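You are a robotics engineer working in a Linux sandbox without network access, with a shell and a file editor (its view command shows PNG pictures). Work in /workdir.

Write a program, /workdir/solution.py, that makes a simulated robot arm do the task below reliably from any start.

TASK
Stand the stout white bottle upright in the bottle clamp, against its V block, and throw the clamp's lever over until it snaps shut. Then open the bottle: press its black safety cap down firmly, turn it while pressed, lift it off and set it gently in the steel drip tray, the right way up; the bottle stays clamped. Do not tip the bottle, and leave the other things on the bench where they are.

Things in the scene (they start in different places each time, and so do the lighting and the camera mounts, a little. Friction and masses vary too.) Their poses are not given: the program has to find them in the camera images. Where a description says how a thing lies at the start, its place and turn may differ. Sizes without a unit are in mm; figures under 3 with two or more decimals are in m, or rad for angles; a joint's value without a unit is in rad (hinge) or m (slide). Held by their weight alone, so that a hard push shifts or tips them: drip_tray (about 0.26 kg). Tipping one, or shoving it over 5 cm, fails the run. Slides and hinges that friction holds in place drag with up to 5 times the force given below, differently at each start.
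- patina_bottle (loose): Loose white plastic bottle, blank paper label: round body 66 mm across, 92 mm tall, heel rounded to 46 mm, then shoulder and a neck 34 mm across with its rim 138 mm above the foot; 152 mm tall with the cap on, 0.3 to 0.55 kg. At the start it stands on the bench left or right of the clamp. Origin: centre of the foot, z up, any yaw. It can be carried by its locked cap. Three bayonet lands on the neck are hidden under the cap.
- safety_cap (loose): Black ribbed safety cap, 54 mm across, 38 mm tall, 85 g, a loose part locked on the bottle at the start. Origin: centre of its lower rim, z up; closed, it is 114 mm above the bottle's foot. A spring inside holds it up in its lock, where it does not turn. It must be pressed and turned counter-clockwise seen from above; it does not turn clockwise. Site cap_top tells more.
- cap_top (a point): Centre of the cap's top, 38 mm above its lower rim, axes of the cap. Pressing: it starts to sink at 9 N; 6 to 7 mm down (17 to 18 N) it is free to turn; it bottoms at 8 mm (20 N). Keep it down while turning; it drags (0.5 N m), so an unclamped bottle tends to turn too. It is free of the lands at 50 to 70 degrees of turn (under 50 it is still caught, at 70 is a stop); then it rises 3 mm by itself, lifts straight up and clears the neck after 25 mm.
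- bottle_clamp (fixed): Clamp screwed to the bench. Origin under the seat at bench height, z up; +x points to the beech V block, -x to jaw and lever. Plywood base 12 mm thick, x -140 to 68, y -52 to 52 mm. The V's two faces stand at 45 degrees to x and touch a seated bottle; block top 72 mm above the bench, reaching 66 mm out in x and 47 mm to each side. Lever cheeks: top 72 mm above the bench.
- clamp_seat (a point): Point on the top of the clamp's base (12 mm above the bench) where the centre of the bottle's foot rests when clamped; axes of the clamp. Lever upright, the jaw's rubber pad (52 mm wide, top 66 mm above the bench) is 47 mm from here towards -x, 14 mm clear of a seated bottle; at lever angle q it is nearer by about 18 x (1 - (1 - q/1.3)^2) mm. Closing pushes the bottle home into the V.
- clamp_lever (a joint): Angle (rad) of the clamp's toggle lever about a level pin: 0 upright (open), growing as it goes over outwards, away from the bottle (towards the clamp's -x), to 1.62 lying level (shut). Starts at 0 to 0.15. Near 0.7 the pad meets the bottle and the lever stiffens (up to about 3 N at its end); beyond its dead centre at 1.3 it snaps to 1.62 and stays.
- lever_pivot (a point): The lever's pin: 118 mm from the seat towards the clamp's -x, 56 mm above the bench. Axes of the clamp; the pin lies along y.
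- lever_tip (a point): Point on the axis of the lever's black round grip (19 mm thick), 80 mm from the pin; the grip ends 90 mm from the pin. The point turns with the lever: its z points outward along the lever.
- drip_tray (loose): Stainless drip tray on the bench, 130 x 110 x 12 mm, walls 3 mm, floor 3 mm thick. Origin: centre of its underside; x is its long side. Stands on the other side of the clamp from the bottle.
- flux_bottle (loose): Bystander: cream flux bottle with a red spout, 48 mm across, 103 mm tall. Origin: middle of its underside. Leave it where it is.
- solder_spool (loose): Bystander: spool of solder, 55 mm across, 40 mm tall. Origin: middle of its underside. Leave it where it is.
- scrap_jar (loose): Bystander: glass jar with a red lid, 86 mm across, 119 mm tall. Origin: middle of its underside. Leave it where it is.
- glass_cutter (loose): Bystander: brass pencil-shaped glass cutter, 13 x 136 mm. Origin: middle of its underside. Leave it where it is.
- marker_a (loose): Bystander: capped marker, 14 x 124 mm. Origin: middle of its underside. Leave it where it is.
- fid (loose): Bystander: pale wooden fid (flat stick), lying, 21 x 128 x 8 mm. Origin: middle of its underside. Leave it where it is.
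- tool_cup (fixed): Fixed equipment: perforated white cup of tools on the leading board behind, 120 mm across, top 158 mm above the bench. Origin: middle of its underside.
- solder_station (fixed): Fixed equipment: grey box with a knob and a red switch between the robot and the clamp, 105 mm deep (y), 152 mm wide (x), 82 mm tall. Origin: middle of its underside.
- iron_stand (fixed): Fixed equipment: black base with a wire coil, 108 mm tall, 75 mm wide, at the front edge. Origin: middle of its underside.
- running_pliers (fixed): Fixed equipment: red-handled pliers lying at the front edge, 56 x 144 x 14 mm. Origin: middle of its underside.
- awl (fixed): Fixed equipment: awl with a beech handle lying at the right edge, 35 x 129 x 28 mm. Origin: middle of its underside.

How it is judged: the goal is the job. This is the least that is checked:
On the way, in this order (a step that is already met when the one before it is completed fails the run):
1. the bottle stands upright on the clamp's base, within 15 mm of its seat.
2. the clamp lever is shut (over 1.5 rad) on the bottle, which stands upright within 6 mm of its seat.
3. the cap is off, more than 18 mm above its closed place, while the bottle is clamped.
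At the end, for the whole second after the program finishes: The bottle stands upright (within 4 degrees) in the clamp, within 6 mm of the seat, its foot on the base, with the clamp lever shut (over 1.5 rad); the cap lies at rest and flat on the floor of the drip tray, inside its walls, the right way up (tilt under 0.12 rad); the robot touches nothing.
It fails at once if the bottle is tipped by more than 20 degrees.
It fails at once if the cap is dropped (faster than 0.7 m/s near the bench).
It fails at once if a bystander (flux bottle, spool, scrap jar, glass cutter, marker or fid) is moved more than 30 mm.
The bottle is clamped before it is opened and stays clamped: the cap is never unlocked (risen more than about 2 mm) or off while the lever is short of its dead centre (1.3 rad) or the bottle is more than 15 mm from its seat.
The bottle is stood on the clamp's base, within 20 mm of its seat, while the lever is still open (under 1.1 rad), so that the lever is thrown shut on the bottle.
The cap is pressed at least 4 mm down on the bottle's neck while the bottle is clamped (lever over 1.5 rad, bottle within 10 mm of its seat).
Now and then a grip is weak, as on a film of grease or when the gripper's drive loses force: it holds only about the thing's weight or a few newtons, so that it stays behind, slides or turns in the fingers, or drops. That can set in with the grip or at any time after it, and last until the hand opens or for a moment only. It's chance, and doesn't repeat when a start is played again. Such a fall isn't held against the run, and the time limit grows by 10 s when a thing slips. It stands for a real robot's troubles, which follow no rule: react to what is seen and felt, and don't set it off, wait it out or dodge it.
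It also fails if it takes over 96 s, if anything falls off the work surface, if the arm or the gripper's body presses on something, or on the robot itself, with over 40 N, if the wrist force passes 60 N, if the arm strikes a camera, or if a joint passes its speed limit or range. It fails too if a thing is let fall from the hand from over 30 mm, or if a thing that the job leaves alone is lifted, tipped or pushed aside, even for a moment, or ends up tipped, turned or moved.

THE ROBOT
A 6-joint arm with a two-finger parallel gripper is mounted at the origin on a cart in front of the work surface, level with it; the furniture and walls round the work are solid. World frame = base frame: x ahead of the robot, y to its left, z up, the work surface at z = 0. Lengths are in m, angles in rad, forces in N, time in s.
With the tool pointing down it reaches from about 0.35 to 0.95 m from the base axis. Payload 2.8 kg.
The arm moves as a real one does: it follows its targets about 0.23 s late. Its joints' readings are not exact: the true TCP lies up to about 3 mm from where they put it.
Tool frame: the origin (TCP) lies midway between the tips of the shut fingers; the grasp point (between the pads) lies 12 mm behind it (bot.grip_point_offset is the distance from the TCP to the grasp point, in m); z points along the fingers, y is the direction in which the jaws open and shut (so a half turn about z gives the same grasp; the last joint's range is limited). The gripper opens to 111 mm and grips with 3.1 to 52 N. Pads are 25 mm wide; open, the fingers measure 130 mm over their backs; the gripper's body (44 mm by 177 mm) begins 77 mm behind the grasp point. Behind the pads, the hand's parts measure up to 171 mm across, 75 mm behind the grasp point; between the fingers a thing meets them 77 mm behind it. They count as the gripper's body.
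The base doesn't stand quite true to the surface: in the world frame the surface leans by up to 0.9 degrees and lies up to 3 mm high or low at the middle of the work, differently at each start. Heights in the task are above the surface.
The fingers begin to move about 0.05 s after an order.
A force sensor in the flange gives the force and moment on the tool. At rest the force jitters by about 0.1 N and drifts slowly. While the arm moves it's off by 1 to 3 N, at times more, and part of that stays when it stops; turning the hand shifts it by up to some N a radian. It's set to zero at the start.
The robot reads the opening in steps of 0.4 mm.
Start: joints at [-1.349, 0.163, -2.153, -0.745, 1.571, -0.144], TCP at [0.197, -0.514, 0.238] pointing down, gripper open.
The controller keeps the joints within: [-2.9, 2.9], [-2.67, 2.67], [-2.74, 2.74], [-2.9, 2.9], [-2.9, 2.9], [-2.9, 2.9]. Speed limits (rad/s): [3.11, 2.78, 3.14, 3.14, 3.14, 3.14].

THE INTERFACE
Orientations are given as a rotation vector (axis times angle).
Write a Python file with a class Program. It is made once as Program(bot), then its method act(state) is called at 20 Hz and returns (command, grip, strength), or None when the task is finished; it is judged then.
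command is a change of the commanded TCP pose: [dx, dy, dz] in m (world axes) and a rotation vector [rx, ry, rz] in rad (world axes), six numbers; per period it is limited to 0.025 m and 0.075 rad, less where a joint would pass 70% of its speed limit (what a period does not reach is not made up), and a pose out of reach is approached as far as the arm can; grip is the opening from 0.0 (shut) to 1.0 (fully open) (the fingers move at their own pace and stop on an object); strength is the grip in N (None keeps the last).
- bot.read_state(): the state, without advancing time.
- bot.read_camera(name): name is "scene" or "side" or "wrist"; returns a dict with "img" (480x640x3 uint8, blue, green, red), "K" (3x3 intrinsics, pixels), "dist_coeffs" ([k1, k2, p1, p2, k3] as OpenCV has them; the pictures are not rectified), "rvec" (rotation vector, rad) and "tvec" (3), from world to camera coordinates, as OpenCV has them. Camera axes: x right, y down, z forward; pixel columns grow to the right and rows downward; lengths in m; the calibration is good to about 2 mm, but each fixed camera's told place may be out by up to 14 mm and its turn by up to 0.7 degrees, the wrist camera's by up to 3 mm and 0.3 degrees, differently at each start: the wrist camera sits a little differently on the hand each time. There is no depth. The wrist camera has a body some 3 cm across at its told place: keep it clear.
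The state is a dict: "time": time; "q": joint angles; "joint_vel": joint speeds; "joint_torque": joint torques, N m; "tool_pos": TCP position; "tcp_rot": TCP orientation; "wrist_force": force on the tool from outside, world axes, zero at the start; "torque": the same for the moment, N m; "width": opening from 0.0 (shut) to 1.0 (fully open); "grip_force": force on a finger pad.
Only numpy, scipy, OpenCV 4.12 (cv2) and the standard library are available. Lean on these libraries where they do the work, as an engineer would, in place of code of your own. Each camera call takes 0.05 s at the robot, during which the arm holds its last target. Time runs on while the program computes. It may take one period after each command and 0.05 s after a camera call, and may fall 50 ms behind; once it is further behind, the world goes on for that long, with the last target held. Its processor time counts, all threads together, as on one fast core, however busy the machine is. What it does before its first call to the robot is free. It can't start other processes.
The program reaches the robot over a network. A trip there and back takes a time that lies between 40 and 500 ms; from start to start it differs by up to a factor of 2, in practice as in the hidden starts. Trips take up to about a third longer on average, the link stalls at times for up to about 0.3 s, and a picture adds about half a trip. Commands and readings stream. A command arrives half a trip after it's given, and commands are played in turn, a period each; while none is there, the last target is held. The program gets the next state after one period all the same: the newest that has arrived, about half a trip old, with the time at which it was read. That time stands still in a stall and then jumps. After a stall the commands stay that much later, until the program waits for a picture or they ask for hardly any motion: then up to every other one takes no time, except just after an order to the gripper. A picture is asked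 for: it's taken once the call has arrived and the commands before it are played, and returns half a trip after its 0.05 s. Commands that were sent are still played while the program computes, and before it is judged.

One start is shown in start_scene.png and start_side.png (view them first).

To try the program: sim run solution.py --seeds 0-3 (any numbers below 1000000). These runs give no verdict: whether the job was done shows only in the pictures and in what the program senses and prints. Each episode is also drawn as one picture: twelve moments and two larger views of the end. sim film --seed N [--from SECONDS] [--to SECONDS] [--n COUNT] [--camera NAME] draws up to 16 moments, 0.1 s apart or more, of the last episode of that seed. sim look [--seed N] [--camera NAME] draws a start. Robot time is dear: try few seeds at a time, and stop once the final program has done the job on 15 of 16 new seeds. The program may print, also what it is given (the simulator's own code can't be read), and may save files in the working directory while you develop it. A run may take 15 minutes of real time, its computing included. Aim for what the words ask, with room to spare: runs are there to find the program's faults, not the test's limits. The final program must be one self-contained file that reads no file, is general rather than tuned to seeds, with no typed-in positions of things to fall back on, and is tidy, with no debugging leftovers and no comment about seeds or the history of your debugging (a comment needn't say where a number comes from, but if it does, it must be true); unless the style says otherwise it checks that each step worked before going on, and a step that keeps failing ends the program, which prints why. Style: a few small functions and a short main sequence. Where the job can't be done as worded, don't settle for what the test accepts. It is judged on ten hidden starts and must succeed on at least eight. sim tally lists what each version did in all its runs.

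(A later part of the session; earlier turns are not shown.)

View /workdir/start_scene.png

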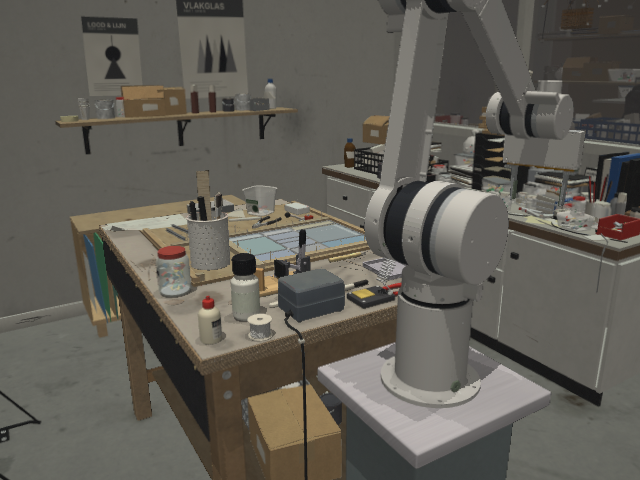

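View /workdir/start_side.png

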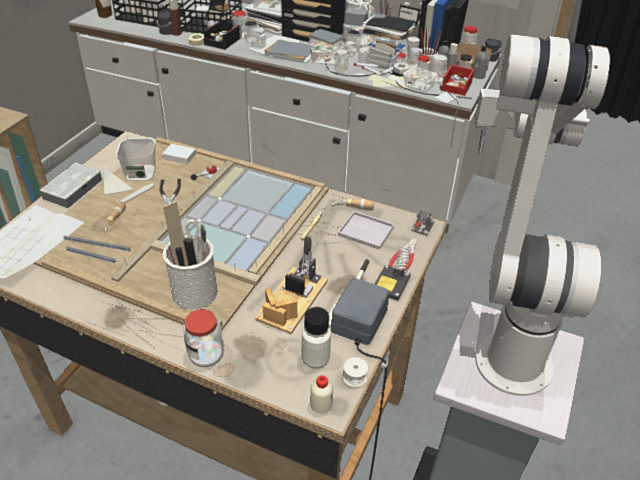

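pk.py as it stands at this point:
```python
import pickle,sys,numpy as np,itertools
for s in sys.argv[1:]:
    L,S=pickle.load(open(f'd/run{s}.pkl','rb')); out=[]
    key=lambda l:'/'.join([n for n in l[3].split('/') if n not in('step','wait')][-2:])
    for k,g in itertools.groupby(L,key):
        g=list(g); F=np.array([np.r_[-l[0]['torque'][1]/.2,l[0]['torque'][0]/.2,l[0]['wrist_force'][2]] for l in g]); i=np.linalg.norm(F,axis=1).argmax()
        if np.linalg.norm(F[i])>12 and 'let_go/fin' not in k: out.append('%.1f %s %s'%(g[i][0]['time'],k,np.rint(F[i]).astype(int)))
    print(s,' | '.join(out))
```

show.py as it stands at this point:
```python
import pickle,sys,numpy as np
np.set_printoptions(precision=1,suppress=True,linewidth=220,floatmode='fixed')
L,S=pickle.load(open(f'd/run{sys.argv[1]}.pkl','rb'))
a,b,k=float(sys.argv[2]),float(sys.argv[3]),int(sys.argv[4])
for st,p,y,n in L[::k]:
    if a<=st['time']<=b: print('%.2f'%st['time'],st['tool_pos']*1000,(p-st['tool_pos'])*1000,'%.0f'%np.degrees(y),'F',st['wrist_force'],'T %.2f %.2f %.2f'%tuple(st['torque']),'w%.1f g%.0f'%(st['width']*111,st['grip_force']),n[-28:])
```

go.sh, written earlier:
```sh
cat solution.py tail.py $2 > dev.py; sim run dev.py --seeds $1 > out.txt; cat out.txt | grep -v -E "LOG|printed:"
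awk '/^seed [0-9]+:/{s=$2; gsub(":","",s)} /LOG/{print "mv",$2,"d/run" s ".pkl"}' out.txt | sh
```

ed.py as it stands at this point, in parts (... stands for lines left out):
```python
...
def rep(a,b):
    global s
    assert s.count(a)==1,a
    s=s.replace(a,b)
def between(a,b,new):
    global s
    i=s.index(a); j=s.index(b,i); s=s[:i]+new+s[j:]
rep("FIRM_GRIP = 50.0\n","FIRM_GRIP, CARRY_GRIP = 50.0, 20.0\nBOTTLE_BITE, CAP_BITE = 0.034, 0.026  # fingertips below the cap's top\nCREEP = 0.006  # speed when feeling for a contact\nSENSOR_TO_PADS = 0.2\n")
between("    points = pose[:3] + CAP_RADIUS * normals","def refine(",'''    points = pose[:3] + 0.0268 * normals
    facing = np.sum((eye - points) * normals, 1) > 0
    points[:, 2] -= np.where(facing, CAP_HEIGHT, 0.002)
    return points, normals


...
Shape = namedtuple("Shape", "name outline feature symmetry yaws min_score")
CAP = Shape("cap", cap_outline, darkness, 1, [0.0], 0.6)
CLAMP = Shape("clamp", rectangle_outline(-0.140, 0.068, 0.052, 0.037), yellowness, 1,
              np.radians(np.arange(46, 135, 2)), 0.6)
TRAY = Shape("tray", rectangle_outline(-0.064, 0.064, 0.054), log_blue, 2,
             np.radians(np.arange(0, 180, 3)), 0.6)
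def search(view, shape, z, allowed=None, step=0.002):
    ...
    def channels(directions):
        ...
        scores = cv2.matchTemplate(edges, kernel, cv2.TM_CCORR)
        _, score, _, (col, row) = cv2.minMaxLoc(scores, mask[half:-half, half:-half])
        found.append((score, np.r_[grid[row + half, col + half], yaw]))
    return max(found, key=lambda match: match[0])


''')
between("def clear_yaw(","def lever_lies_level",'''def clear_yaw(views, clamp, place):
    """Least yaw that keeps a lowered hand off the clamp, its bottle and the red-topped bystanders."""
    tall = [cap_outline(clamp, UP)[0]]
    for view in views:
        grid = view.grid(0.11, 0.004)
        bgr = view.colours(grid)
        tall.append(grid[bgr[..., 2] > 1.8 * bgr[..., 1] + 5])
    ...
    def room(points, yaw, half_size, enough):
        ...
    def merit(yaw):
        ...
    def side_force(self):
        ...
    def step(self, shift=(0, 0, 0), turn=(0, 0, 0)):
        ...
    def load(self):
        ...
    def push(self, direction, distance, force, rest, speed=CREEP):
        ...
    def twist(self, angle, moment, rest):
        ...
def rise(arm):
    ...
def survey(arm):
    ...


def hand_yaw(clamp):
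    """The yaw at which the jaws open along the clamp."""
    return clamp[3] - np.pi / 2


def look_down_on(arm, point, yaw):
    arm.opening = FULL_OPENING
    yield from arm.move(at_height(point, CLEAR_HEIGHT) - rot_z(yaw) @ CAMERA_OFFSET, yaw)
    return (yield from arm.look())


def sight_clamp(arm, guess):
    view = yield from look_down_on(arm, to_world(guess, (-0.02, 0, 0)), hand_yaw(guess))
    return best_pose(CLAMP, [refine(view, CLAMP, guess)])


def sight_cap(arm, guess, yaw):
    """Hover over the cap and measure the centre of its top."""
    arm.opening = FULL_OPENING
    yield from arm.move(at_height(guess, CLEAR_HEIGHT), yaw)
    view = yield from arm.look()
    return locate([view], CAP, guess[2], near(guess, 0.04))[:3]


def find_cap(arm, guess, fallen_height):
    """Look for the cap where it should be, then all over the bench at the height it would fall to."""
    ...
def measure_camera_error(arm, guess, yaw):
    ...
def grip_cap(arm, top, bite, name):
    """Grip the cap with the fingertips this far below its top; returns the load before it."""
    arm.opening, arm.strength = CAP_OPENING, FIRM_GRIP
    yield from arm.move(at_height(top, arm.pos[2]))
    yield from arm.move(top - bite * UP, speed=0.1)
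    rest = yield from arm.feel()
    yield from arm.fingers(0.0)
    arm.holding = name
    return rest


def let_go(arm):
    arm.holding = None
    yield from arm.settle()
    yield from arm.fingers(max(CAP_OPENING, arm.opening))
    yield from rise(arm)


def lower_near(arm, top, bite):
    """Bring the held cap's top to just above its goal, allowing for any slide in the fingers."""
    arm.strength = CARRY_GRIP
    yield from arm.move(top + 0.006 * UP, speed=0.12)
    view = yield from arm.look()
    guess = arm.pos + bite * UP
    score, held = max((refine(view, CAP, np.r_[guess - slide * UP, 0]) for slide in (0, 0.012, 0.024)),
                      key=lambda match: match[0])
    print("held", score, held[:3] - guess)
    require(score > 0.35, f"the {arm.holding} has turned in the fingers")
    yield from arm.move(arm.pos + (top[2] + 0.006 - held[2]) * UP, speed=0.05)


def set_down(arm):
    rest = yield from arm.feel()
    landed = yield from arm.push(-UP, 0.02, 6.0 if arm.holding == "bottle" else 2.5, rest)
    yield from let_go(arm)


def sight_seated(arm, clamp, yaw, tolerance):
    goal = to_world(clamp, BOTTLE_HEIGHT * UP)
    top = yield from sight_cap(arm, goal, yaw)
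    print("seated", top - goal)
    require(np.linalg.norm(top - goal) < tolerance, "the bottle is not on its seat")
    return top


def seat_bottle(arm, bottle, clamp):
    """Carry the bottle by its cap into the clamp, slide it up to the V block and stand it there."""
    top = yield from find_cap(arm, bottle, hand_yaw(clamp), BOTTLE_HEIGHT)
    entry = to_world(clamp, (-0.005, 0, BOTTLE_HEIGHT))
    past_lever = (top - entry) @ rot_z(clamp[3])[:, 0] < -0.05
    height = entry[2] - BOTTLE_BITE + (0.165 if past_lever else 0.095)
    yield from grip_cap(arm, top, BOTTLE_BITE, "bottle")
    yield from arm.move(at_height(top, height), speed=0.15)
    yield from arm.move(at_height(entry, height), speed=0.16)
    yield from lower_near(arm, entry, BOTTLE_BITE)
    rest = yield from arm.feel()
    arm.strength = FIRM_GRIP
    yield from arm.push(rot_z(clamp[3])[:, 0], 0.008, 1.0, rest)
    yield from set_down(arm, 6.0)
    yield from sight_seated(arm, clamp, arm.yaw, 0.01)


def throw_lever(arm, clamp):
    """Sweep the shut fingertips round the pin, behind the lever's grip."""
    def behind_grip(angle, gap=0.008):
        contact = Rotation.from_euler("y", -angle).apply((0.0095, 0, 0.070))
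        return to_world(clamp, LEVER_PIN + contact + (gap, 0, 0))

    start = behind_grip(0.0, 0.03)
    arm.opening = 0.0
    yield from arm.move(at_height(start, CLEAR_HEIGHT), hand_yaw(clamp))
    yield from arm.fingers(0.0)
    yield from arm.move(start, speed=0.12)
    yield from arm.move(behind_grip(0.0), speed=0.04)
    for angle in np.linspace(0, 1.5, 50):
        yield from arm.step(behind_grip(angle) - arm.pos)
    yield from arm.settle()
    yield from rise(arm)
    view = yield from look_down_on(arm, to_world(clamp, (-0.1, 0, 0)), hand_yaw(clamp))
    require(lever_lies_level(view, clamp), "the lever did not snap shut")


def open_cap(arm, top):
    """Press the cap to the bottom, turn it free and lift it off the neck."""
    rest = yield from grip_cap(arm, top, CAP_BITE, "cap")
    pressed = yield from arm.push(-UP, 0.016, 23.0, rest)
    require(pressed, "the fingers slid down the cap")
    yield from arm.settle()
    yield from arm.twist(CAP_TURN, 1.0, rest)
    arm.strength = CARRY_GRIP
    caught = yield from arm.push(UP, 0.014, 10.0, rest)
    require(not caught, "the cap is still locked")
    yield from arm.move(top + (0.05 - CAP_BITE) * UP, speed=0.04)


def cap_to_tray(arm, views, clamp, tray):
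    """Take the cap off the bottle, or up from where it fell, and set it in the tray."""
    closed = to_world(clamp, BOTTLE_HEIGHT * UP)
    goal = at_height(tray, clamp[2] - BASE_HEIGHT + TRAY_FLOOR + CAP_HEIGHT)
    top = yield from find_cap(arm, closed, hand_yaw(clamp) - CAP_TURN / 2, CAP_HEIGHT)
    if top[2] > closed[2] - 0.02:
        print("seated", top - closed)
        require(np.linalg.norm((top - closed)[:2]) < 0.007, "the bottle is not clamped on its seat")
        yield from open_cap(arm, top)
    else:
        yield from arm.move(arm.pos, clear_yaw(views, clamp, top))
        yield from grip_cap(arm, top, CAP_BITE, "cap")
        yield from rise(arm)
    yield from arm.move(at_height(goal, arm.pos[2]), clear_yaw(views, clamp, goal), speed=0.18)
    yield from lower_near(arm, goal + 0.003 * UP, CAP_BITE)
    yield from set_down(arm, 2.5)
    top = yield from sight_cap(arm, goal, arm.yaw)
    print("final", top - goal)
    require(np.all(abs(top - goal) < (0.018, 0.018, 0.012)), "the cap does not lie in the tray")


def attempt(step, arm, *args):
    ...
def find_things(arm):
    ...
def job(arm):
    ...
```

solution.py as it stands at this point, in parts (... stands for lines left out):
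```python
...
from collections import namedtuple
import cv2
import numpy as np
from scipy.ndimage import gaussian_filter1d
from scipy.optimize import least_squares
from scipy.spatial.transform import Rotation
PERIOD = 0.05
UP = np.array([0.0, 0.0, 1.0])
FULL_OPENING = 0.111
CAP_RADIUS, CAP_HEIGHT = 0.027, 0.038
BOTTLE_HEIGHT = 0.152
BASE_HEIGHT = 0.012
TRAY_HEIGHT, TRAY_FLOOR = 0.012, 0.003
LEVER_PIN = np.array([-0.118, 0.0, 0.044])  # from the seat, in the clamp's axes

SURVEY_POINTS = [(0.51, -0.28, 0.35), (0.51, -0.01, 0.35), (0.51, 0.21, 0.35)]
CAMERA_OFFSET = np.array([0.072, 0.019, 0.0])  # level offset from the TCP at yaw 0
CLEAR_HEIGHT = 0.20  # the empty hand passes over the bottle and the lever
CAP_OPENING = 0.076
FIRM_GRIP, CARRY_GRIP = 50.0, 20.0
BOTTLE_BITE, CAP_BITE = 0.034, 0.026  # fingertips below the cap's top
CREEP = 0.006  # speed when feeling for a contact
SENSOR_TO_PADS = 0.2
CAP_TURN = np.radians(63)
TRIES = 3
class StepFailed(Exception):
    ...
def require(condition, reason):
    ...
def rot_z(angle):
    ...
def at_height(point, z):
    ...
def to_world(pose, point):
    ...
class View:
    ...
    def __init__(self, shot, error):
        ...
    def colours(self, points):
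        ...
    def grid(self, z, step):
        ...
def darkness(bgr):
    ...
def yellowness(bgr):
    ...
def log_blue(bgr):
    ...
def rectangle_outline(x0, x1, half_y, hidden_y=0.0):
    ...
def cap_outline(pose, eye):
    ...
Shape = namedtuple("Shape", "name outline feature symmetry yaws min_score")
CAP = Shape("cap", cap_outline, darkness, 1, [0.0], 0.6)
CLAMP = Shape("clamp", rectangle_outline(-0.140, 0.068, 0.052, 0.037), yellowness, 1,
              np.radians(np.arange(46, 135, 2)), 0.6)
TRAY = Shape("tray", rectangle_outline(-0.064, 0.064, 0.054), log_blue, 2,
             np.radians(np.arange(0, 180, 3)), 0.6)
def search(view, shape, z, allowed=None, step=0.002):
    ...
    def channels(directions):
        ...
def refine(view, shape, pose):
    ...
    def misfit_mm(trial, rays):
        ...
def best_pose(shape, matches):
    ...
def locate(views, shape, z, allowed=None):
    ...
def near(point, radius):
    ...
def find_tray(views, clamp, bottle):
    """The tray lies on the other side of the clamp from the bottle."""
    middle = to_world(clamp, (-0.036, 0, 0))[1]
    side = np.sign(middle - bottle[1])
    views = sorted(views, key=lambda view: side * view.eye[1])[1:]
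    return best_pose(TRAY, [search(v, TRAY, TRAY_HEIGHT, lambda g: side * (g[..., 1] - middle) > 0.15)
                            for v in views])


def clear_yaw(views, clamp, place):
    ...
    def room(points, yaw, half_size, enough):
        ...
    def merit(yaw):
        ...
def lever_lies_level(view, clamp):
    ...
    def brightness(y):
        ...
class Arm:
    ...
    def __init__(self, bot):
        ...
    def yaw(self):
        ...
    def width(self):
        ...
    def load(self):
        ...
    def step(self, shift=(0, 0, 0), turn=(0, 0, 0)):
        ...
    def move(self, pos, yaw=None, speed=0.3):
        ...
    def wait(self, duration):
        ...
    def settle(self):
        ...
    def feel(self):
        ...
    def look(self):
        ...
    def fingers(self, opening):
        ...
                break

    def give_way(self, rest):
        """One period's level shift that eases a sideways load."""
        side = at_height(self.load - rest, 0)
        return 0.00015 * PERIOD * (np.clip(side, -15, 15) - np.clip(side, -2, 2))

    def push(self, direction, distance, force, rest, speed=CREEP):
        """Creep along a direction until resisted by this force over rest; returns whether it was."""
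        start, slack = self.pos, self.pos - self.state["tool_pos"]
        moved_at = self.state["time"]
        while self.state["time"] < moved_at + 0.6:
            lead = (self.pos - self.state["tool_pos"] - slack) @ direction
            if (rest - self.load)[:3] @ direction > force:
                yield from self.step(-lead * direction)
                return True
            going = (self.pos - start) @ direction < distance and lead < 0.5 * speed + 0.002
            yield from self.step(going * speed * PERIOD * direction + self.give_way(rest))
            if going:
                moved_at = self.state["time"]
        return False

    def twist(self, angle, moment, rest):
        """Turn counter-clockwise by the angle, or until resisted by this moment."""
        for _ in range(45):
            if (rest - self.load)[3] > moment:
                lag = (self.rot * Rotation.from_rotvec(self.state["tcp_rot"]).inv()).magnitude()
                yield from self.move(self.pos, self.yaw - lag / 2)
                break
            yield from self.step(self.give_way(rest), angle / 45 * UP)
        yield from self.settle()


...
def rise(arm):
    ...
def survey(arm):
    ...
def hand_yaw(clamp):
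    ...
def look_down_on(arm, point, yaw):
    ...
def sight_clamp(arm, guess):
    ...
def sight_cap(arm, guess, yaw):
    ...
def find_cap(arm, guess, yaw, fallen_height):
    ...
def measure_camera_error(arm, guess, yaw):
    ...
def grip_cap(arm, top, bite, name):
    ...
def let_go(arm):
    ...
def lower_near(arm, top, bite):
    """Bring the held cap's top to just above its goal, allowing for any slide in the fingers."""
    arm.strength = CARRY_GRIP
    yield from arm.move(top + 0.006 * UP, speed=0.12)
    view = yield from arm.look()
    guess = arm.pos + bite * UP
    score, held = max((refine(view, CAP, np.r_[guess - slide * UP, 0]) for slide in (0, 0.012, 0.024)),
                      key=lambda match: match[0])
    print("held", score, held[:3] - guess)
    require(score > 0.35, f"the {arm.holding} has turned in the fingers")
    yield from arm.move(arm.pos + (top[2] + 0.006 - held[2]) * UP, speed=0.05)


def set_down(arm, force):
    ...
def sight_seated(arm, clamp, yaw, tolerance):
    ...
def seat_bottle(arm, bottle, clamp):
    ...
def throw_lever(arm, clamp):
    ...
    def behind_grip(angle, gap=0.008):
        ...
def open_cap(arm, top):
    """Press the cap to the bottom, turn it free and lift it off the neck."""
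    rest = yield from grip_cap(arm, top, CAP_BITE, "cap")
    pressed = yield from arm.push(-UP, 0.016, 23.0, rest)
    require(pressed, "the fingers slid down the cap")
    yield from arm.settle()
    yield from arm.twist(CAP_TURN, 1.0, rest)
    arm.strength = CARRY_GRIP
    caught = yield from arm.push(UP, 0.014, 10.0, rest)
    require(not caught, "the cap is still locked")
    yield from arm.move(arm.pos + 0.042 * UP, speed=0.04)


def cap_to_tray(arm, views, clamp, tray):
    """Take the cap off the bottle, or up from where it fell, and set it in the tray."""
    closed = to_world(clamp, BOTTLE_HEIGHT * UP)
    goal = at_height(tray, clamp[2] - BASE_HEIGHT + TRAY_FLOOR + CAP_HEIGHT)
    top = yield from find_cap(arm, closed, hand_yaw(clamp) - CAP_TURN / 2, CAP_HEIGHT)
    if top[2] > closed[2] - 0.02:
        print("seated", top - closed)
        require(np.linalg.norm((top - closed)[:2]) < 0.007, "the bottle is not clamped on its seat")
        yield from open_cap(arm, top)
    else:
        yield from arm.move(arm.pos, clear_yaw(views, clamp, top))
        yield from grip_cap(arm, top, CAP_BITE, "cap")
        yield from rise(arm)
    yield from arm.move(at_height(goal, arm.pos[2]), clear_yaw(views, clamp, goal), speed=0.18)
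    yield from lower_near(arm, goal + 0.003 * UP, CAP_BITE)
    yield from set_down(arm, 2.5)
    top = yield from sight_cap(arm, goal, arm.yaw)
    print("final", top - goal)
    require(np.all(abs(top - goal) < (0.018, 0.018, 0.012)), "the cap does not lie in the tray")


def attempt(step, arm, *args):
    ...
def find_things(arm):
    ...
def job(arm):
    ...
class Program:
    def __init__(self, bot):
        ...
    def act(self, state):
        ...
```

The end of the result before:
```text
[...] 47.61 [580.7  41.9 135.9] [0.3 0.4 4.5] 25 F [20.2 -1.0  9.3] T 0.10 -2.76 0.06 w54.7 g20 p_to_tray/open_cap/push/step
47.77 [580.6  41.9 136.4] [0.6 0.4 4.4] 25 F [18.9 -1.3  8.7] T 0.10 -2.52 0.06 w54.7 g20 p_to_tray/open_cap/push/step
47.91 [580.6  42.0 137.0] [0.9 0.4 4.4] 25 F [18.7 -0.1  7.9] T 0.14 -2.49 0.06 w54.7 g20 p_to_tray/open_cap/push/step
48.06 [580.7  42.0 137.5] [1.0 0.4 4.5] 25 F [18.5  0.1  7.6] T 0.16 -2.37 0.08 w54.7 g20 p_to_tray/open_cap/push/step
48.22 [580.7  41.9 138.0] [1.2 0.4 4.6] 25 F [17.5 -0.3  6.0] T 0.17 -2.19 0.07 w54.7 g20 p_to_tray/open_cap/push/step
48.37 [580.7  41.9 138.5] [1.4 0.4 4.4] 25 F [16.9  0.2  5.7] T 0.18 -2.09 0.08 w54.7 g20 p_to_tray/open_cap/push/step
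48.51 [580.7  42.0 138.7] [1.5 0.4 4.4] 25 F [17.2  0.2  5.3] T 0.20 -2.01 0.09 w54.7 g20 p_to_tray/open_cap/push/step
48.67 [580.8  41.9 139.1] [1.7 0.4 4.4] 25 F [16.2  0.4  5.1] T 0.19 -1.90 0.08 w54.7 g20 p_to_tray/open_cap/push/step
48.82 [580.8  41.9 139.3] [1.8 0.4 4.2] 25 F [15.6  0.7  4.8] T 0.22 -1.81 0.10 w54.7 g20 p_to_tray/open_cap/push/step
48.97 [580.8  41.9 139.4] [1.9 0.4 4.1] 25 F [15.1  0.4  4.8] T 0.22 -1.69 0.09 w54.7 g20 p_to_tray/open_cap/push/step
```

```bash
cd /workdir; cat > edlib.py <<'E'
s=open('solution.py').read()
def rep(a,b):
    global s
    assert s.count(a)==1,a
    s=s.replace(a,b); open('solution.py','w').write(s)
def between(a,b,new):
    global s
    i=s.index(a); j=s.index(b,i); s=s[:i]+new+s[j:]; open('solution.py','w').write(s)
E
cat > ed.py <<'E'
from edlib import *
rep("0.00015 * PERIOD","0.00025 * PERIOD")
between("    def push(self","    def twist(",'''    def relax(self):
        """Put the target where the arm is."""
        yield from self.step(self.state["tool_pos"] - self.pos)

    def push(self, direction, distance, force, rest):
        """Creep along a direction until resisted by this force over rest; returns whether it was."""
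        start, moved_at = self.pos, self.state["time"]
        while self.state["time"] < moved_at + 0.6:
            resistance = (rest - self.load)[:3] @ direction
            if resistance > force:
                yield from self.relax()
                return True
            lead = (self.pos - self.state["tool_pos"]) @ direction
            going = (self.pos - start) @ direction < distance and lead < 0.006
            speed = going * CREEP * np.clip(2.5 * (1 - resistance / force), 0.4, 1)
            yield from self.step(speed * PERIOD * direction + self.give_way(rest))
            if going:
                moved_at = self.state["time"]
        return False

''')
rep('''    arm.strength = CARRY_GRIP
    caught''','''    arm.strength = CARRY_GRIP
    yield from arm.relax()
    caught''')
rep('''    require(score > 0.35, f"the {arm.holding} has turned in the fingers")
    yield from arm.move(arm.pos + (top[2] + 0.006 - held[2]) * UP, speed=0.05)
''','''    if score > 0.4:
        yield from arm.move(arm.pos + (top[2] + 0.006 - held[2]) * UP, speed=0.05)
    else:
        yield from arm.push(-UP, bite, 3.0, (yield from arm.feel()))
''')
rep("goal + 0.003 * UP","goal + 0.002 * UP")
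E
python3 ed.py; sh go.sh 6-11 | grep -v -E " (cap|clamp) \[[0-9. ]{2,4}\] "; python3 pk.py 6 7 8 9 10 11
```

```text
seed 6: ran (64.98 s, 1.01 s of it while the program computed)
  peaks (forces smoothed over 0.04 s; joint_speed as a share of its limit): {'wrist_N': 38.69, 'joint_speed': 0.43}
      5.5 cap [0.48 0.82 1.  ] [0.5737 0.2076 0.1565 0.    ]
      5.5 tray [0.59 0.92] [ 0.5576 -0.2958  0.012   0.4189]
    held 0.8916666666666667 [ 0.0001 -0.0006  0.0015]
    seated [-0.0015 -0.0021  0.0008]
    seated [ 0.0008 -0.0005  0.001 ]
    40.1 s, cap_to_tray: the fingers slid down the cap
    seated [ 0.0007 -0.0005  0.001 ]
    held 0.925 [ 0.0005 -0.0009  0.002 ]
    final [ 0.0006 -0.0012 -0.0021]
    Done: the bottle is clamped and its cap lies in the tray.
seed 7: ran (56.7 s, 1.02 s of it while the program computed)
  peaks (forces smoothed over 0.04 s; joint_speed as a share of its limit): {'wrist_N': 34.84, 'joint_speed': 0.5}
      5.4 cap [0.94 0.46 0.42] [ 0.4583 -0.2212  0.1468  0.    ]
      5.4 tray [0.9  0.75] [0.5304 0.1858 0.012  0.0524]
    held 0.9833333333333333 [ 0.0003 -0.0007 -0.0019]
    seated [-0.0014 -0.0027  0.002 ]
    seated [-0.0011 -0.0018  0.0022]
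    held 0.9916666666666667 [ 0.0005 -0.0001  0.0108]
    final [ 0.0005 -0.0006  0.0037]
    Done: the bottle is clamped and its cap lies in the tray.
seed 8: ran (56.73 s, 0.95 s of it while the program computed)
  peaks (forces smoothed over 0.04 s; joint_speed as a share of its limit): {'wrist_N': 38.59, 'joint_speed': 0.44}
      5.5 cap [0.39 0.4  0.98] [0.5473 0.2135 0.1521 0.    ]
      5.5 tray [0.59 0.88] [ 0.5333 -0.254   0.012   0.0524]
    held 0.9166666666666666 [ 0.0013 -0.0002  0.001 ]
    seated [-0.0001  0.001   0.0006]
    seated [0.0001 0.0013 0.0008]
    held 0.95 [-0.0001 -0.0003  0.0017]
    final [ 0.0002 -0.0014 -0.0002]
    Done: the bottle is clamped and its cap lies in the tray.
seed 9: ran (61.8 s, 1.03 s of it while the program computed)
  peaks (forces smoothed over 0.04 s; joint_speed as a share of its limit): {'wrist_N': 38.5, 'joint_speed': 0.43}
      5.6 cap [0.49 0.28 0.99] [0.5462 0.2768 0.1509 0.    ]
      5.6 tray [0.55 0.86] [ 0.5316 -0.2819  0.012   3.0892]
    held 0.8916666666666667 [-0.0002 -0.0003  0.0015]
    seated [-0.001  -0.0047  0.0001]
    seated [0.0004 0.0012 0.0005]
    held 0.95 [-0.0005 -0.0006  0.002 ]
    final [ 0.0009 -0.0013  0.0024]
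    Done: the bottle is clamped and its cap lies in the tray.
seed 10: ran (57.78 s, 1.05 s of it while the program computed)
  peaks (forces smoothed over 0.04 s; joint_speed as a share of its limit): {'wrist_N': 36.55, 'joint_speed': 0.53}
      5.7 cap [0.92 0.8  0.32] [ 0.555  -0.1826  0.1477  0.    ]
      5.7 tray [0.36 0.77] [0.5081 0.2722 0.012  0.1047]
    held 0.9083333333333333 [ 0.0003 -0.0011  0.0018]
    seated [ 0.0002 -0.0021  0.0008]
    seated [ 0.0006 -0.0013  0.0006]
    held 0.9666666666666667 [ 0.0004 -0.0003  0.0022]
    final [0.001  0.0004 0.001 ]
    Done: the bottle is clamped and its cap lies in the tray.
seed 11: ran (57.98 s, 1.03 s of it while the program computed)
  peaks (forces smoothed over 0.04 s; joint_speed as a share of its limit): {'wrist_N': 36.09, 'joint_speed': 0.43}
      5.5 cap [0.56 0.44 1.  ] [0.5718 0.2374 0.1453 0.    ]
      5.5 tray [0.67 0.96] [ 0.5155 -0.2658  0.012   0.2094]
    held 0.8916666666666667 [-0.     -0.0004 -0.0014]
    seated [-0.0023  0.0011 -0.0003]
    seated [-0.0019  0.0014 -0.0001]
    held 0.9333333333333333 [ 0.0002 -0.0007  0.0021]
    final [ 0.0014 -0.0027  0.0003]
    Done: the bottle is clamped and its cap lies in the tray.
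seed 6 drawn, picture: /workdir/pics/film_27_6.png
seed 7 drawn, picture: /workdir/pics/film_27_7.png
seed 8 drawn, picture: /workdir/pics/film_27_8.png
seed 9 drawn, picture: /workdir/pics/film_27_9.png
seed 10 drawn, picture: /workdir/pics/film_27_10.png
seed 11 drawn, picture: /workdir/pics/film_27_11.png
6 run
6 46.9 open_cap/push [-8  2 23] | 47.0 push/relax [-9  2 25] | 47.2 open_cap/settle [-11   2  28] | 47.5 open_cap/twist [-13   1  37] | 49.7 twist/settle [-1  0 28] | 50.4 open_cap/relax [-1  0 27] | 50.4 open_cap/push [-1  0 27]
7 24.5 let_go/settle [-9 -4  8] | 40.2 open_cap/push [-6  7 23] | 40.3 push/relax [-7  7 24] | 40.5 open_cap/settle [-8  8 27] | 40.8 open_cap/twist [-7  7 33] | 43.1 twist/settle [ 0  2 27] | 43.6 open_cap/relax [-1  2 26] | 43.7 open_cap/push [-1  2 26]
8 39.0 open_cap/push [-6  0 22] | 39.1 push/relax [-7  0 24] | 39.2 open_cap/settle [-9  0 27] | 39.6 open_cap/twist [-12   0  37] | 41.7 twist/settle [ 0  1 30] | 42.4 open_cap/relax [ 0  1 29] | 42.5 open_cap/push [ 0  1 29]
9 19.9 lower_near/move [  0   0 -13] | 23.3 seat_bottle/push [-4  0 12] | 23.9 feel/settle [-4  0 12] | 25.0 set_down/feel [-4  0 12] | 26.6 set_down/push [-5  0 18] | 26.7 push/relax [-5  0 18] | 26.9 let_go/settle [-5  0 19] | 43.4 open_cap/push [-8 -1 22] | 43.5 push/relax [-9 -1 23] | 43.8 open_cap/settle [-11  -1  28] | 44.1 open_cap/twist [-13  -2  36] | 46.6 twist/settle [ 0  1 28] | 46.7 open_cap/relax [ 0  1 28] | 46.8 open_cap/push [ 0  1 28]
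10 41.3 open_cap/push [-6  3 22] | 41.3 push/relax [-7  3 23] | 41.5 open_cap/settle [-9  2 26] | 41.8 open_cap/twist [-11   6  35] | 44.2 twist/settle [-1  4 29] | 44.5 open_cap/relax [-1  4 28] | 45.0 open_cap/push [-6  7 29]
11 40.2 open_cap/push [-6  0 22] | 40.2 push/relax [-7  0 23] | 40.4 open_cap/settle [-9  0 28] | 40.8 open_cap/twist [-9  1 35] | 42.9 twist/settle [-1  1 31] | 43.4 open_cap/relax [-1  0 30] | 43.5 open_cap/push [-1  0 30] | 54.1 let_go/settle [-3  1 15]
```

```bash
cd /workdir; python3 show.py 9 18.5 24 3; python3 show.py 7 36.5 40 6; python3 show.py 6 36 38 6;  sim film --seed 9 --from 19 --to 27 --n 8 --camera side
```

```text
18.52 [586.5 148.3 223.3] [  1.3  -3.9 -49.7] 2 F [-2.4  2.8 -6.0] T -0.12 0.02 -0.04 w54.7 g20 _bottle/lower_near/move/step
18.68 [588.7 145.6 216.1] [ -0.9  -1.2 -48.3] 2 F [-1.6  3.3 -3.7] T -0.04 -0.07 -0.03 w54.7 g20 r_near/look/settle/wait/step
18.82 [588.0 144.7 193.5] [ -0.2  -0.3 -25.7] 2 F [-1.9  3.0 -5.6] T -0.03 -0.02 -0.04 w54.7 g20 r_near/look/settle/wait/step
18.98 [587.2 144.3 175.9] [ 0.5  0.0 -8.1] 2 F [-1.9  4.5 -5.1] T -0.03 0.01 -0.04 w54.7 g20 r_near/look/settle/wait/step
19.12 [587.8 144.1 170.9] [ 0.0  0.2 -3.1] 2 F [-1.6  3.4 -5.5] T -0.03 -0.01 -0.03 w54.7 g20 r_near/look/settle/wait/step
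19.27 [588.2 144.0 170.5] [-0.5  0.3 -2.6] 2 F [-1.0  3.9 -5.3] T -0.04 -0.01 -0.04 w54.7 g20 r_near/look/settle/wait/step
19.63 [587.9 143.9 168.7] [-0.2  0.5 -4.6] 2 F [-1.8  3.8 -4.9] T -0.03 -0.01 -0.04 w54.7 g20 _bottle/lower_near/move/step
19.78 [588.0 143.9 168.5] [ -0.2   0.5 -13.2] 2 F [-1.3  4.0 -4.4] T -0.03 0.00 -0.04 w54.7 g20 _bottle/lower_near/move/step
19.93 [588.1 143.9 166.7] [ -0.3   0.5 -21.8] 2 F [-1.9  3.4 -5.9] T -0.02 0.04 -0.04 w54.7 g20 _bottle/lower_near/move/step
20.08 [588.2 143.9 160.1] [ -0.4   0.5 -24.1] 2 F [-1.9  3.6 -6.0] T -0.04 -0.02 -0.03 w54.7 g20 _bottle/lower_near/move/step
20.23 [587.8 143.9 150.0] [ -0.0   0.5 -17.7] 2 F [-1.0  3.8 -5.1] T -0.03 -0.01 -0.04 w54.7 g20 _bottle/lower_near/move/step
20.38 [587.6 143.8 140.5] [ 0.2  0.5 -8.1] 2 F [-2.1  4.5 -5.1] T -0.03 -0.01 -0.03 w54.7 g20 bottle/feel/settle/wait/step
20.53 [589.1 144.0 136.4] [-1.4  0.3 -4.0] 2 F [-3.7  3.4 10.0] T 0.05 0.46 -0.02 w54.7 g20 bottle/feel/settle/wait/step
20.69 [590.1 144.1 136.1] [-2.4  0.2 -3.7] 2 F [-3.9  3.9 10.5] T 0.00 0.63 -0.05 w54.7 g20 bottle/feel/settle/wait/step
20.83 [590.4 144.2 136.0] [-2.6  0.2 -3.6] 2 F [-4.1  3.8 10.8] T -0.01 0.64 -0.04 w54.7 g20 bottle/feel/settle/wait/step
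20.86 [590.4 144.2 136.0] [-2.7  0.2 -3.6] 2 F [-4.1  4.1 11.1] T -0.00 0.65 -0.04 w54.7 g20 bottle/feel/settle/wait/step
21.13 [590.5 144.2 135.9] [-2.7  0.2 -3.6] 2 F [-4.1  3.8 11.0] T -0.01 0.64 -0.04 w54.7 g20 bottle/feel/settle/wait/step
21.29 [590.5 144.2 135.9] [-2.7  0.2 -3.5] 2 F [-4.1  3.8 10.9] T -0.00 0.66 -0.03 w54.7 g20 bottle/feel/settle/wait/step
21.43 [590.5 144.2 135.9] [-2.7  0.2 -3.5] 2 F [-4.2  3.8 11.2] T 0.00 0.67 -0.04 w54.7 g20 bottle/feel/settle/wait/step
21.58 [590.5 144.2 135.9] [-2.7  0.2 -3.6] 2 F [-3.9  3.9 11.1] T -0.01 0.65 -0.03 w54.7 g20 bottle/feel/settle/wait/step
21.73 [590.5 144.2 135.9] [-2.7  0.2 -3.5] 2 F [-4.2  3.9 11.1] T -0.01 0.66 -0.04 w54.7 g20 t/seat_bottle/feel/wait/step
21.89 [590.5 144.2 135.9] [-2.7  0.5 -3.5] 2 F [-3.9  4.2 11.1] T -0.02 0.66 -0.04 w54.7 g20 ttempt/seat_bottle/push/step
22.03 [590.5 144.2 135.9] [-2.8  1.4 -3.5] 2 F [-4.0  3.6  9.9] T -0.04 0.72 -0.04 w54.3 g50 ttempt/seat_bottle/push/step
22.19 [590.5 144.2 135.9] [-2.8  2.3 -3.5] 2 F [-4.0  4.2 10.0] T -0.04 0.73 -0.04 w54.3 g50 ttempt/seat_bottle/push/step
22.33 [590.5 144.2 135.9] [-2.8  3.2 -3.5] 2 F [-4.3  4.0  9.8] T -0.04 0.73 -0.04 w54.3 g50 ttempt/seat_bottle/push/step
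22.49 [590.5 144.2 135.9] [-2.9  4.1 -3.5] 2 F [-4.1  3.8  9.9] T -0.05 0.73 -0.05 w54.3 g50 ttempt/seat_bottle/push/step
22.64 [590.5 144.2 135.9] [-2.9  5.0 -3.5] 2 F [-4.1  4.0  9.8] T -0.03 0.72 -0.04 w54.3 g50 ttempt/seat_bottle/push/step
22.78 [590.5 144.2 135.7] [-2.9  5.9 -3.3] 2 F [-4.7  4.2 11.9] T -0.00 0.71 -0.03 w54.3 g50 ttempt/seat_bottle/push/step
22.93 [590.3 144.2 135.2] [-2.7  6.2 -2.8] 2 F [-5.1  4.2 11.8] T 0.00 0.72 -0.01 w54.3 g50 ttempt/seat_bottle/push/step
23.08 [590.3 144.2 135.0] [-2.7  6.2 -2.7] 2 F [-4.8  4.0 12.4] T 0.01 0.72 0.00 w54.3 g50 ttempt/seat_bottle/push/step
23.24 [590.3 144.2 134.9] [-2.7  6.2 -2.6] 2 F [-4.8  4.2 12.4] T 0.01 0.72 0.01 w54.3 g50 ttempt/seat_bottle/push/step
23.38 [590.3 144.2 134.9] [-2.7  6.2 -2.5] 2 F [-4.7  4.4 12.1] T 0.03 0.72 -0.00 w54.3 g50 ttempt/seat_bottle/push/step
23.53 [590.3 144.1 134.9] [-2.7  6.2 -2.5] 2 F [-4.5  4.2 12.3] T 0.02 0.72 0.00 w54.3 g50 t_down/feel/settle/wait/step
23.68 [590.3 144.1 134.9] [-2.7  6.2 -2.5] 2 F [-4.8  4.4 12.2] T 0.02 0.72 0.01 w54.3 g50 t_down/feel/settle/wait/step
23.82 [590.3 144.2 134.9] [-2.7  6.2 -2.5] 2 F [-4.8  4.2 12.1] T 0.02 0.72 -0.00 w54.3 g50 t_down/feel/settle/wait/step
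23.98 [590.3 144.2 134.9] [-2.7  6.2 -2.5] 2 F [-4.8  4.5 12.4] T 0.03 0.71 0.01 w54.3 g50 t_down/feel/settle/wait/step
36.51 [577.1 -54.9 162.0] [ -1.9  -1.1 -22.0] -33 F [-2.1  1.6  1.0] T 0.05 0.02 0.03 w75.8 g0 ip_cap/feel/settle/wait/step
36.81 [575.8 -54.6 141.9] [-0.6 -1.4 -1.9] -33 F [-2.0  1.4  0.4] T 0.05 0.02 0.02 w75.8 g0 ip_cap/feel/settle/wait/step
37.11 [575.8 -55.9 141.9] [-0.6 -0.1 -1.8] -33 F [-1.1  0.9  0.1] T 0.02 0.03 0.02 w75.8 g0 _cap/grip_cap/feel/wait/step
37.41 [575.3 -56.5 140.7] [-0.1  0.4 -0.7] -33 F [-1.1  1.1  0.2] T 0.03 0.02 0.02 w70.2 g0 p/grip_cap/fingers/wait/step
37.71 [575.4 -56.4 140.8] [-0.2  0.3 -0.7] -33 F [ 1.5  3.8 -2.1] T 0.73 -0.56 -0.10 w53.5 g50 p/grip_cap/fingers/wait/step
38.01 [575.4 -56.4 140.8] [-0.2  0.4 -2.2] -33 F [ 1.4  3.8 -2.2] T 0.74 -0.57 -0.11 w53.5 g50 p_to_tray/open_cap/push/step
38.29 [576.0 -56.5 140.3] [-0.9  0.8 -3.5] -33 F [-8.1  7.3 11.0] T 1.18 1.40 -0.05 w53.5 g50 p_to_tray/open_cap/push/step
38.60 [575.9 -56.5 138.7] [-1.1  1.0 -3.8] -33 F [-6.4  6.9 12.3] T 1.19 1.06 -0.06 w53.5 g50 p_to_tray/open_cap/push/step
38.90 [576.0 -56.5 137.4] [-1.4  1.3 -4.3] -33 F [-6.2  7.4 14.2] T 1.25 1.06 -0.02 w53.5 g50 p_to_tray/open_cap/push/step
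39.20 [576.0 -56.5 136.0] [-1.6  1.6 -4.4] -33 F [-6.2  7.7 15.8] T 1.28 1.02 -0.01 w53.5 g50 p_to_tray/open_cap/push/step
39.50 [576.0 -56.5 134.6] [-1.9  2.0 -4.3] -33 F [-6.3  8.1 17.2] T 1.37 1.06 0.00 w53.5 g50 p_to_tray/open_cap/push/step
39.80 [576.0 -56.5 133.5] [-2.1  2.3 -4.1] -33 F [-6.4  7.9 19.1] T 1.41 1.04 -0.00 w53.5 g50 p_to_tray/open_cap/push/step
36.02 [567.4  71.8 142.5] [-0.2  0.0 -0.8] -42 F [-3.2  0.8 -0.0] T 0.02 0.10 -0.05 w75.8 g0 p/grip_cap/fingers/wait/step
36.32 [567.3  71.8 142.3] [-0.1  0.0 -0.7] -42 F [-4.3  0.2  0.6] T -0.11 0.26 -0.15 w53.9 g46 p/grip_cap/fingers/wait/step
36.62 [567.3  71.8 142.3] [-0.1  0.0 -0.6] -42 F [-3.1  1.1  0.1] T 0.02 0.09 -0.09 w54.3 g4 p/grip_cap/fingers/wait/step
36.92 [567.3  71.8 142.3] [-0.1  0.0 -1.8] -42 F [-3.1  1.1  0.1] T 0.02 0.09 -0.10 w54.3 g4 p_to_tray/open_cap/push/step
37.23 [567.3  71.8 141.2] [-0.0  0.0 -2.6] -42 F [-3.0  0.9  0.3] T 0.07 0.04 -0.06 w54.3 g4 p_to_tray/open_cap/push/step
37.52 [567.3  71.8 139.5] [-0.0  0.0 -2.6] -42 F [-3.2  0.1  0.5] T 0.02 0.09 -0.06 w54.3 g4 p_to_tray/open_cap/push/step
37.83 [567.3  71.8 137.7] [-0.0  0.0 -2.6] -42 F [-2.7  0.3  0.0] T 0.01 0.07 -0.06 w54.3 g4 p_to_tray/open_cap/push/step
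picture: /workdir/pics/part_0_9.png
```

```bash
cd /workdir; cat > t3.py <<'E'
from solution import *
import pickle,glob,sys
np.set_printoptions(precision=2,suppress=True,linewidth=200)
T=[]
for f in sorted(glob.glob('d/run*.pkl'),key=lambda f:int(f[5:-4])):
    L,S=pickle.load(open(f,'rb')); V=[View(s[1],0) for s in S[:3]]
    b=locate(V,CAP,.152); c=locate(V[1:2],CLAMP,.012); t=find_tray(V,c,b)
    m=to_world(c,(-.036,0,0))[1]; side=np.sign(m-b[1]); W=sorted(V,key=lambda v:side*v.eye[1])[1:]
    o=[]
    for sh in (TRAY,TRAY._replace(feature=yellowness),TRAY._replace(feature=lambda x:log_blue(x)/2.5)):
        o.append([max(search(v,sh,.012,near(t,.012))[0] for v in W),max(search(v,sh,.012,lambda g:(side*(g[...,1]-m)>.15)&~near(t,.02)(g))[0] for v in W)])
    print(f,np.ravel(o),'tray',t,'%.2f'%(side*(t[1]-m)),'bottle',b[:2],'clamp',c[[0,1,3]],np.degrees(clear_yaw(V,c,t)).round())
E
python3 t3.py
```

```text
d/run1.pkl [0.92 0.57 0.53 0.35 0.84 0.52] tray [0.5  0.25 0.01 0.21] 0.31 bottle [ 0.57 -0.34] clamp [ 0.58 -0.02  1.67] 0.0
d/run2.pkl [0.92 0.55 0.53 0.39 0.86 0.53] tray [0.55 0.28 0.01 0.  ] 0.19 bottle [ 0.42 -0.27] clamp [0.54 0.12 1.65] 0.0
d/run3.pkl [0.92 0.55 0.6  0.37 0.87 0.49] tray [0.48 0.25 0.01 0.21] 0.24 bottle [ 0.47 -0.38] clamp [0.57 0.05 1.4 ] 0.0
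d/run4.pkl [0.9  0.56 0.68 0.42 0.84 0.54] tray [0.49 0.27 0.01 0.21] 0.26 bottle [ 0.57 -0.27] clamp [0.58 0.04 1.45] 0.0
d/run5.pkl [0.82 0.54 0.8  0.49 0.71 0.47] tray [ 0.52 -0.27  0.01  0.05] 0.29 bottle [0.58 0.2 ] clamp [0.59 0.06 1.44] 0.0
d/run6.pkl [0.92 0.59 0.66 0.47 0.83 0.55] tray [ 0.56 -0.3   0.01  0.42] 0.33 bottle [0.57 0.21] clamp [0.56 0.07 1.38] 0.0
d/run7.pkl [0.9  0.61 0.43 0.42 0.81 0.55] tray [0.53 0.19 0.01 0.05] 0.28 bottle [ 0.46 -0.22] clamp [ 0.57 -0.05  1.55] 0.0
d/run8.pkl [0.88 0.59 0.85 0.5  0.8  0.53] tray [ 0.53 -0.25  0.01  0.05] 0.29 bottle [0.55 0.21] clamp [0.55 0.07 1.54] 0.0
d/run9.pkl [0.86 0.66 0.53 0.48 0.67 0.6 ] tray [ 0.53 -0.28  0.01  3.09] 0.39 bottle [0.55 0.28] clamp [0.59 0.15 1.61] 0.0
d/run10.pkl [0.77 0.51 0.67 0.55 0.62 0.46] tray [0.51 0.27 0.01 0.1 ] 0.22 bottle [ 0.56 -0.18] clamp [0.57 0.09 1.7 ] 0.0
d/run11.pkl [0.96 0.67 0.6  0.45 0.93 0.62] tray [ 0.52 -0.27  0.01  0.21] 0.30 bottle [0.57 0.24] clamp [0.56 0.07 1.52] 0.0
```

```bash
cd /workdir; cat > ed.py <<'E'
from edlib import *
between("    views = sorted(views, key","def clear_yaw",'''
    def far_side(grid):
        return side * (grid[..., 1] - middle) > 0.13

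    views = sorted(views, key=lambda view: side * view.eye[1])[1:]
    return best_pose(TRAY, [search(view, TRAY, TRAY_HEIGHT, far_side) for view in views])


''')
between("def lever_lies_level","# ------","")
between("def look_down_on","def sight_cap",'''def sight_clamp(arm, guess):
    """Measure the clamp again with the camera close above it."""
    yaw = hand_yaw(guess)
    above = at_height(to_world(guess, (-0.02, 0, 0)), CLEAR_HEIGHT)
    yield from arm.move(above - rot_z(yaw) @ CAMERA_OFFSET, yaw)
    view = yield from arm.look()
    return best_pose(CLAMP, [refine(view, CLAMP, guess)])


''')
between("    yield from arm.settle()\n    yield from rise(arm)\n    view","def open_cap",'''    yield from arm.settle()
    touched = yield from arm.push(-UP, 0.012, 5.0, rest)
    above_shut = arm.pos[2] - behind_grip(LEVER_SHUT)[2]
    print("lever", touched, above_shut)
    require(touched and above_shut < 0.007, "the lever did not snap shut")
    yield from rise(arm)


''')
rep('''    yield from arm.fingers(0.0)
    yield from arm.move(start, speed=0.12)''','''    yield from arm.fingers(0.0)
    rest = yield from arm.wait(0.14)
    yield from arm.move(start, speed=0.12)''')
rep("behind the lever's grip.","behind the lever's grip, then feel that it lies shut.")
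rep("\nSURVEY_POINTS =","LEVER_SHUT = 1.62\n\nSURVEY_POINTS =")
between("def lower_near","def throw_lever",'''def lower_near(arm, top, bite):
    """Bring the held cap's top to just above its goal, allowing for any slide in the fingers."""
    arm.strength = CARRY_GRIP
    yield from arm.move(top + HOVER * UP, speed=0.12)
    view = yield from arm.look()
    guesses = [np.r_[arm.pos + (bite + slide) * UP, 0] for slide in (0.012, 0, -0.012, -0.024)]
    score, held = max((refine(view, CAP, guess) for guess in guesses), key=lambda match: match[0])
    print("held", score, held[:3] - guesses[1][:3])
    if score > 0.45:
        bite = np.clip(held[2] - arm.pos[2], 0, CAP_HEIGHT)
        yield from arm.move(arm.pos - bite * UP, speed=0.05)
    else:
        yield from arm.push(-UP, bite, 3.0, (yield from arm.feel()))


def seat_bottle(arm, bottle, clamp):
    """Carry the bottle by its cap into the clamp, slide it up to the V block and stand it there."""
    top = yield from find_cap(arm, bottle, hand_yaw(clamp), BOTTLE_HEIGHT)
    seated = to_world(clamp, BOTTLE_HEIGHT * UP)
    to_block = rot_z(clamp[3])[:, 0]
    entry = seated - 0.005 * to_block
    over_lever = (seated - top) @ to_block > 0.05
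    height = seated[2] - BOTTLE_BITE + (0.165 if over_lever else 0.095)
    empty = yield from grip_cap(arm, top, BOTTLE_BITE, "bottle")
    yield from arm.move(at_height(top, height), speed=0.15)
    yield from arm.move(at_height(entry, height), speed=0.18)
    yield from lower_near(arm, entry, BOTTLE_BITE)
    hanging = yield from arm.feel()
    arm.strength = FIRM_GRIP
    if hanging[2] > empty[2] - 1.5:  # it has slid down onto the base already
        yield from arm.move(arm.pos + 0.01 * UP)
        hanging = yield from arm.feel()
    yield from arm.push(to_block, 0.008, 1.0, hanging)
    yield from arm.push(-UP, 0.018, 3.0, empty)
    yield from let_go(arm)
    top = yield from sight_cap(arm, seated, arm.yaw)
    print("seated", top - seated)
    require(np.linalg.norm(top - seated) < 0.011, "the bottle is not on its seat")


''')
between("        yield from open_cap(arm, top)","    top = yield from sight_cap(arm, goal",'''        bite = CAP_BITE
        yield from open_cap(arm, top)
    else:
        bite = FALLEN_BITE
        yield from arm.move(arm.pos, clear_yaw(views, clamp, top))
        yield from grip_cap(arm, top, bite, "cap")
        yield from rise(arm)
    yield from arm.move(at_height(goal, arm.pos[2]), clear_yaw(views, clamp, goal), speed=0.18)
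    yield from lower_near(arm, goal + 0.003 * UP, bite)
    yield from arm.push(-UP, 0.02, 2.5, (yield from arm.feel()))
    yield from let_go(arm)
''')
rep("BOTTLE_BITE, CAP_BITE = 0.034, 0.026","BOTTLE_BITE, CAP_BITE, FALLEN_BITE = 0.034, 0.026, 0.018")
rep("CREEP = 0.006","HOVER = 0.006  # gap from which a thing is crept down\nCREEP = 0.006")
E
python3 ed.py
cat > inj.py <<'E'

# development only: fake faults, listed as (step path, periods into it, kind)
_P2=Program
class Program(_P2):
    n={}; weak=False; pulse=0
    def act(s,st):
        global CAP_TURN
        r=super().act(st)
        if r is None: return r
        name=s.log[-1][3]; c,g,f=r
        for path,k,kind in FAULTS:
            if path in name:
                s.n[path,k]=s.n.get((path,k),0)+1
                if s.n[path,k]==k:
                    print('INJECT',st['time'],path,kind)
                    if kind=='drop': s.pulse=6
                    elif kind=='weak': s.weak=True
                    else: CAP_TURN=np.radians(kind)
        if g>0: s.weak=False
        if s.pulse: s.pulse-=1; g=.53
        return c,g,3.1 if s.weak else f
E
(echo "FAULTS=[('seat_bottle/move',1,'weak'),('open_cap/push',1,30),('open_cap/relax',1,63)]"; cat inj.py) > i1.py
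(echo "FAULTS=[('seat_bottle/lower_near/look',8,'drop'),('cap_to_tray/move',22,'drop')]"; cat inj.py) > i2.py
sh go.sh 12 i1.py; sh go.sh 13 i2.py; python3 pk.py 12 13
```

```text
seed 12: ran (69.95 s, 1.36 s of it while the program computed)
  peaks (forces smoothed over 0.04 s; joint_speed as a share of its limit): {'wrist_N': 44.92, 'joint_speed': 0.54}
      5.8 cap [0.87 0.52 0.35] [ 0.4625 -0.1768  0.1513  0.    ]
      5.8 clamp [0.98] [0.5527 0.0513 0.0128 1.4078]
      5.8 tray [0.55 0.79] [0.5338 0.2618 0.012  0.2094]
      8.8 clamp [0.99] [0.5529 0.0511 0.0128 1.4076]
      11.3 cap [0.95] [ 0.4636 -0.1801  0.1531  0.    ]
      13.9 cap [0.98] [ 0.464  -0.178   0.1544  0.    ]
      14.4 cap [0.98] [ 0.4648 -0.1793  0.1542  0.    ]
    INJECT 16.9917 seat_bottle/move weak
    held 0.9416666666666667 [ 0.0001 -0.0006  0.0002]
      27.5 cap [0.96] [0.5504 0.0499 0.1654 0.    ]
    seated [-0.0034  0.      0.0006]
    lever True 0.002414016270659472
      37.8 cap [0.98] [0.5505 0.0503 0.1657 0.    ]
    seated [-0.0033  0.0004  0.001 ]
    INJECT 40.2667 open_cap/push 30
    INJECT 45.7083 open_cap/relax 63
    50.3 s, cap_to_tray: the cap is not in the hand
      53.8 cap [0.43] [0.5144 0.0573 0.1619 0.    ]
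      59.5 cap [0.32 0.42 0.39] [ 0.527  -0.0669  0.0301  0.    ]
    59.5 s, cap_to_tray: cannot see the cap (match 0.42)
      61.9 cap [0.37] [0.5153 0.0568 0.163  0.    ]
      67.7 cap [0.35 0.48 0.46] [ 0.5266 -0.0691  0.0297  0.    ]
    67.7 s, cap_to_tray: cannot see the cap (match 0.47)
    Stopped: cap_to_tray failed 3 times
seed 12 drawn, picture: /workdir/pics/film_28_12.png
1 run
seed 13: ran (84.47 s, 1.5 s of it while the program computed)
  peaks (forces smoothed over 0.04 s; joint_speed as a share of its limit): {'wrist_N': 34.21, 'joint_speed': 0.54}
      5.4 cap [0.98 0.38 0.38] [ 0.4907 -0.2801  0.1505  0.    ]
      5.4 clamp [0.98] [ 0.5825 -0.0055  0.0125  1.4124]
      5.4 tray [0.93 0.78] [0.5184 0.2278 0.012  0.3665]
      8.2 clamp [0.98] [ 0.5817 -0.0048  0.0123  1.4123]
      10.7 cap [0.98] [ 0.4932 -0.2796  0.1529  0.    ]
      13.2 cap [0.98] [ 0.4904 -0.2792  0.1523  0.    ]
      13.8 cap [0.96] [ 0.492  -0.278   0.1523  0.    ]
    INJECT 20.4 seat_bottle/lower_near/look drop
    held 0.575 [ 0.0031 -0.0002 -0.0272]
    21.1 s, seat_bottle: the bottle is not in the hand
      24.6 cap [0.44] [ 0.5222 -0.2884  0.1494  0.    ]
      29.7 cap [0.41 0.82 0.45] [ 0.5843 -0.0099  0.1668  0.    ]
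      31.7 cap [0.92] [ 0.5832 -0.0094  0.1647  0.    ]
    held 0.9416666666666667 [-0.0004 -0.001  -0.0035]
      41.4 cap [0.95] [ 0.5812 -0.0051  0.1647  0.    ]
    seated [-0.0022 -0.0016  0.0004]
    lever True 0.0014255380123108577
      51.3 cap [0.96] [ 0.5815 -0.0047  0.1648  0.    ]
    seated [-0.0018 -0.0011  0.0005]
    INJECT 64.3167 cap_to_tray/move drop
    65.1 s, cap_to_tray: the cap is not in the hand
      69.1 cap [0.47] [0.5796 0.0105 0.1737 0.    ]
      74.6 cap [0.4  0.37 0.45] [0.5102 0.033  0.0333 0.    ]
    74.6 s, cap_to_tray: cannot see the cap (match 0.45)
      77.0 cap [0.42] [0.5715 0.0172 0.1689 0.    ]
      82.4 cap [0.33 0.45 0.48] [0.5121 0.0367 0.0408 0.    ]
    82.4 s, cap_to_tray: cannot see the cap (match 0.47)
    Stopped: cap_to_tray failed 3 times
seed 13 drawn, picture: /workdir/pics/film_29_13.png
1 run
12 35.5 rise/move [-14   6  21] | 42.5 open_cap/push [-6  0 23] | 42.5 push/relax [-7  1 24] | 42.8 open_cap/settle [-9  2 29] | 43.2 open_cap/twist [-10   3  39] | 45.2 twist/settle [-1  2 24] | 45.7 open_cap/relax [-1  2 23] | 45.8 open_cap/push [-1  2 23] | 49.0 open_cap/move [  8  -1 -46] | 49.4 cap_to_tray/move [  4   0 -38]
13 49.1 rise/move [-11   6  18] | 55.9 open_cap/push [-7  5 22] | 55.9 push/relax [-7  6 23] | 56.1 open_cap/settle [-8  6 26] | 56.5 open_cap/twist [-9  7 33] | 58.5 twist/settle [ 1  1 29] | 59.2 open_cap/relax [ 1  1 28] | 59.2 open_cap/push [ 1  1 28]
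```

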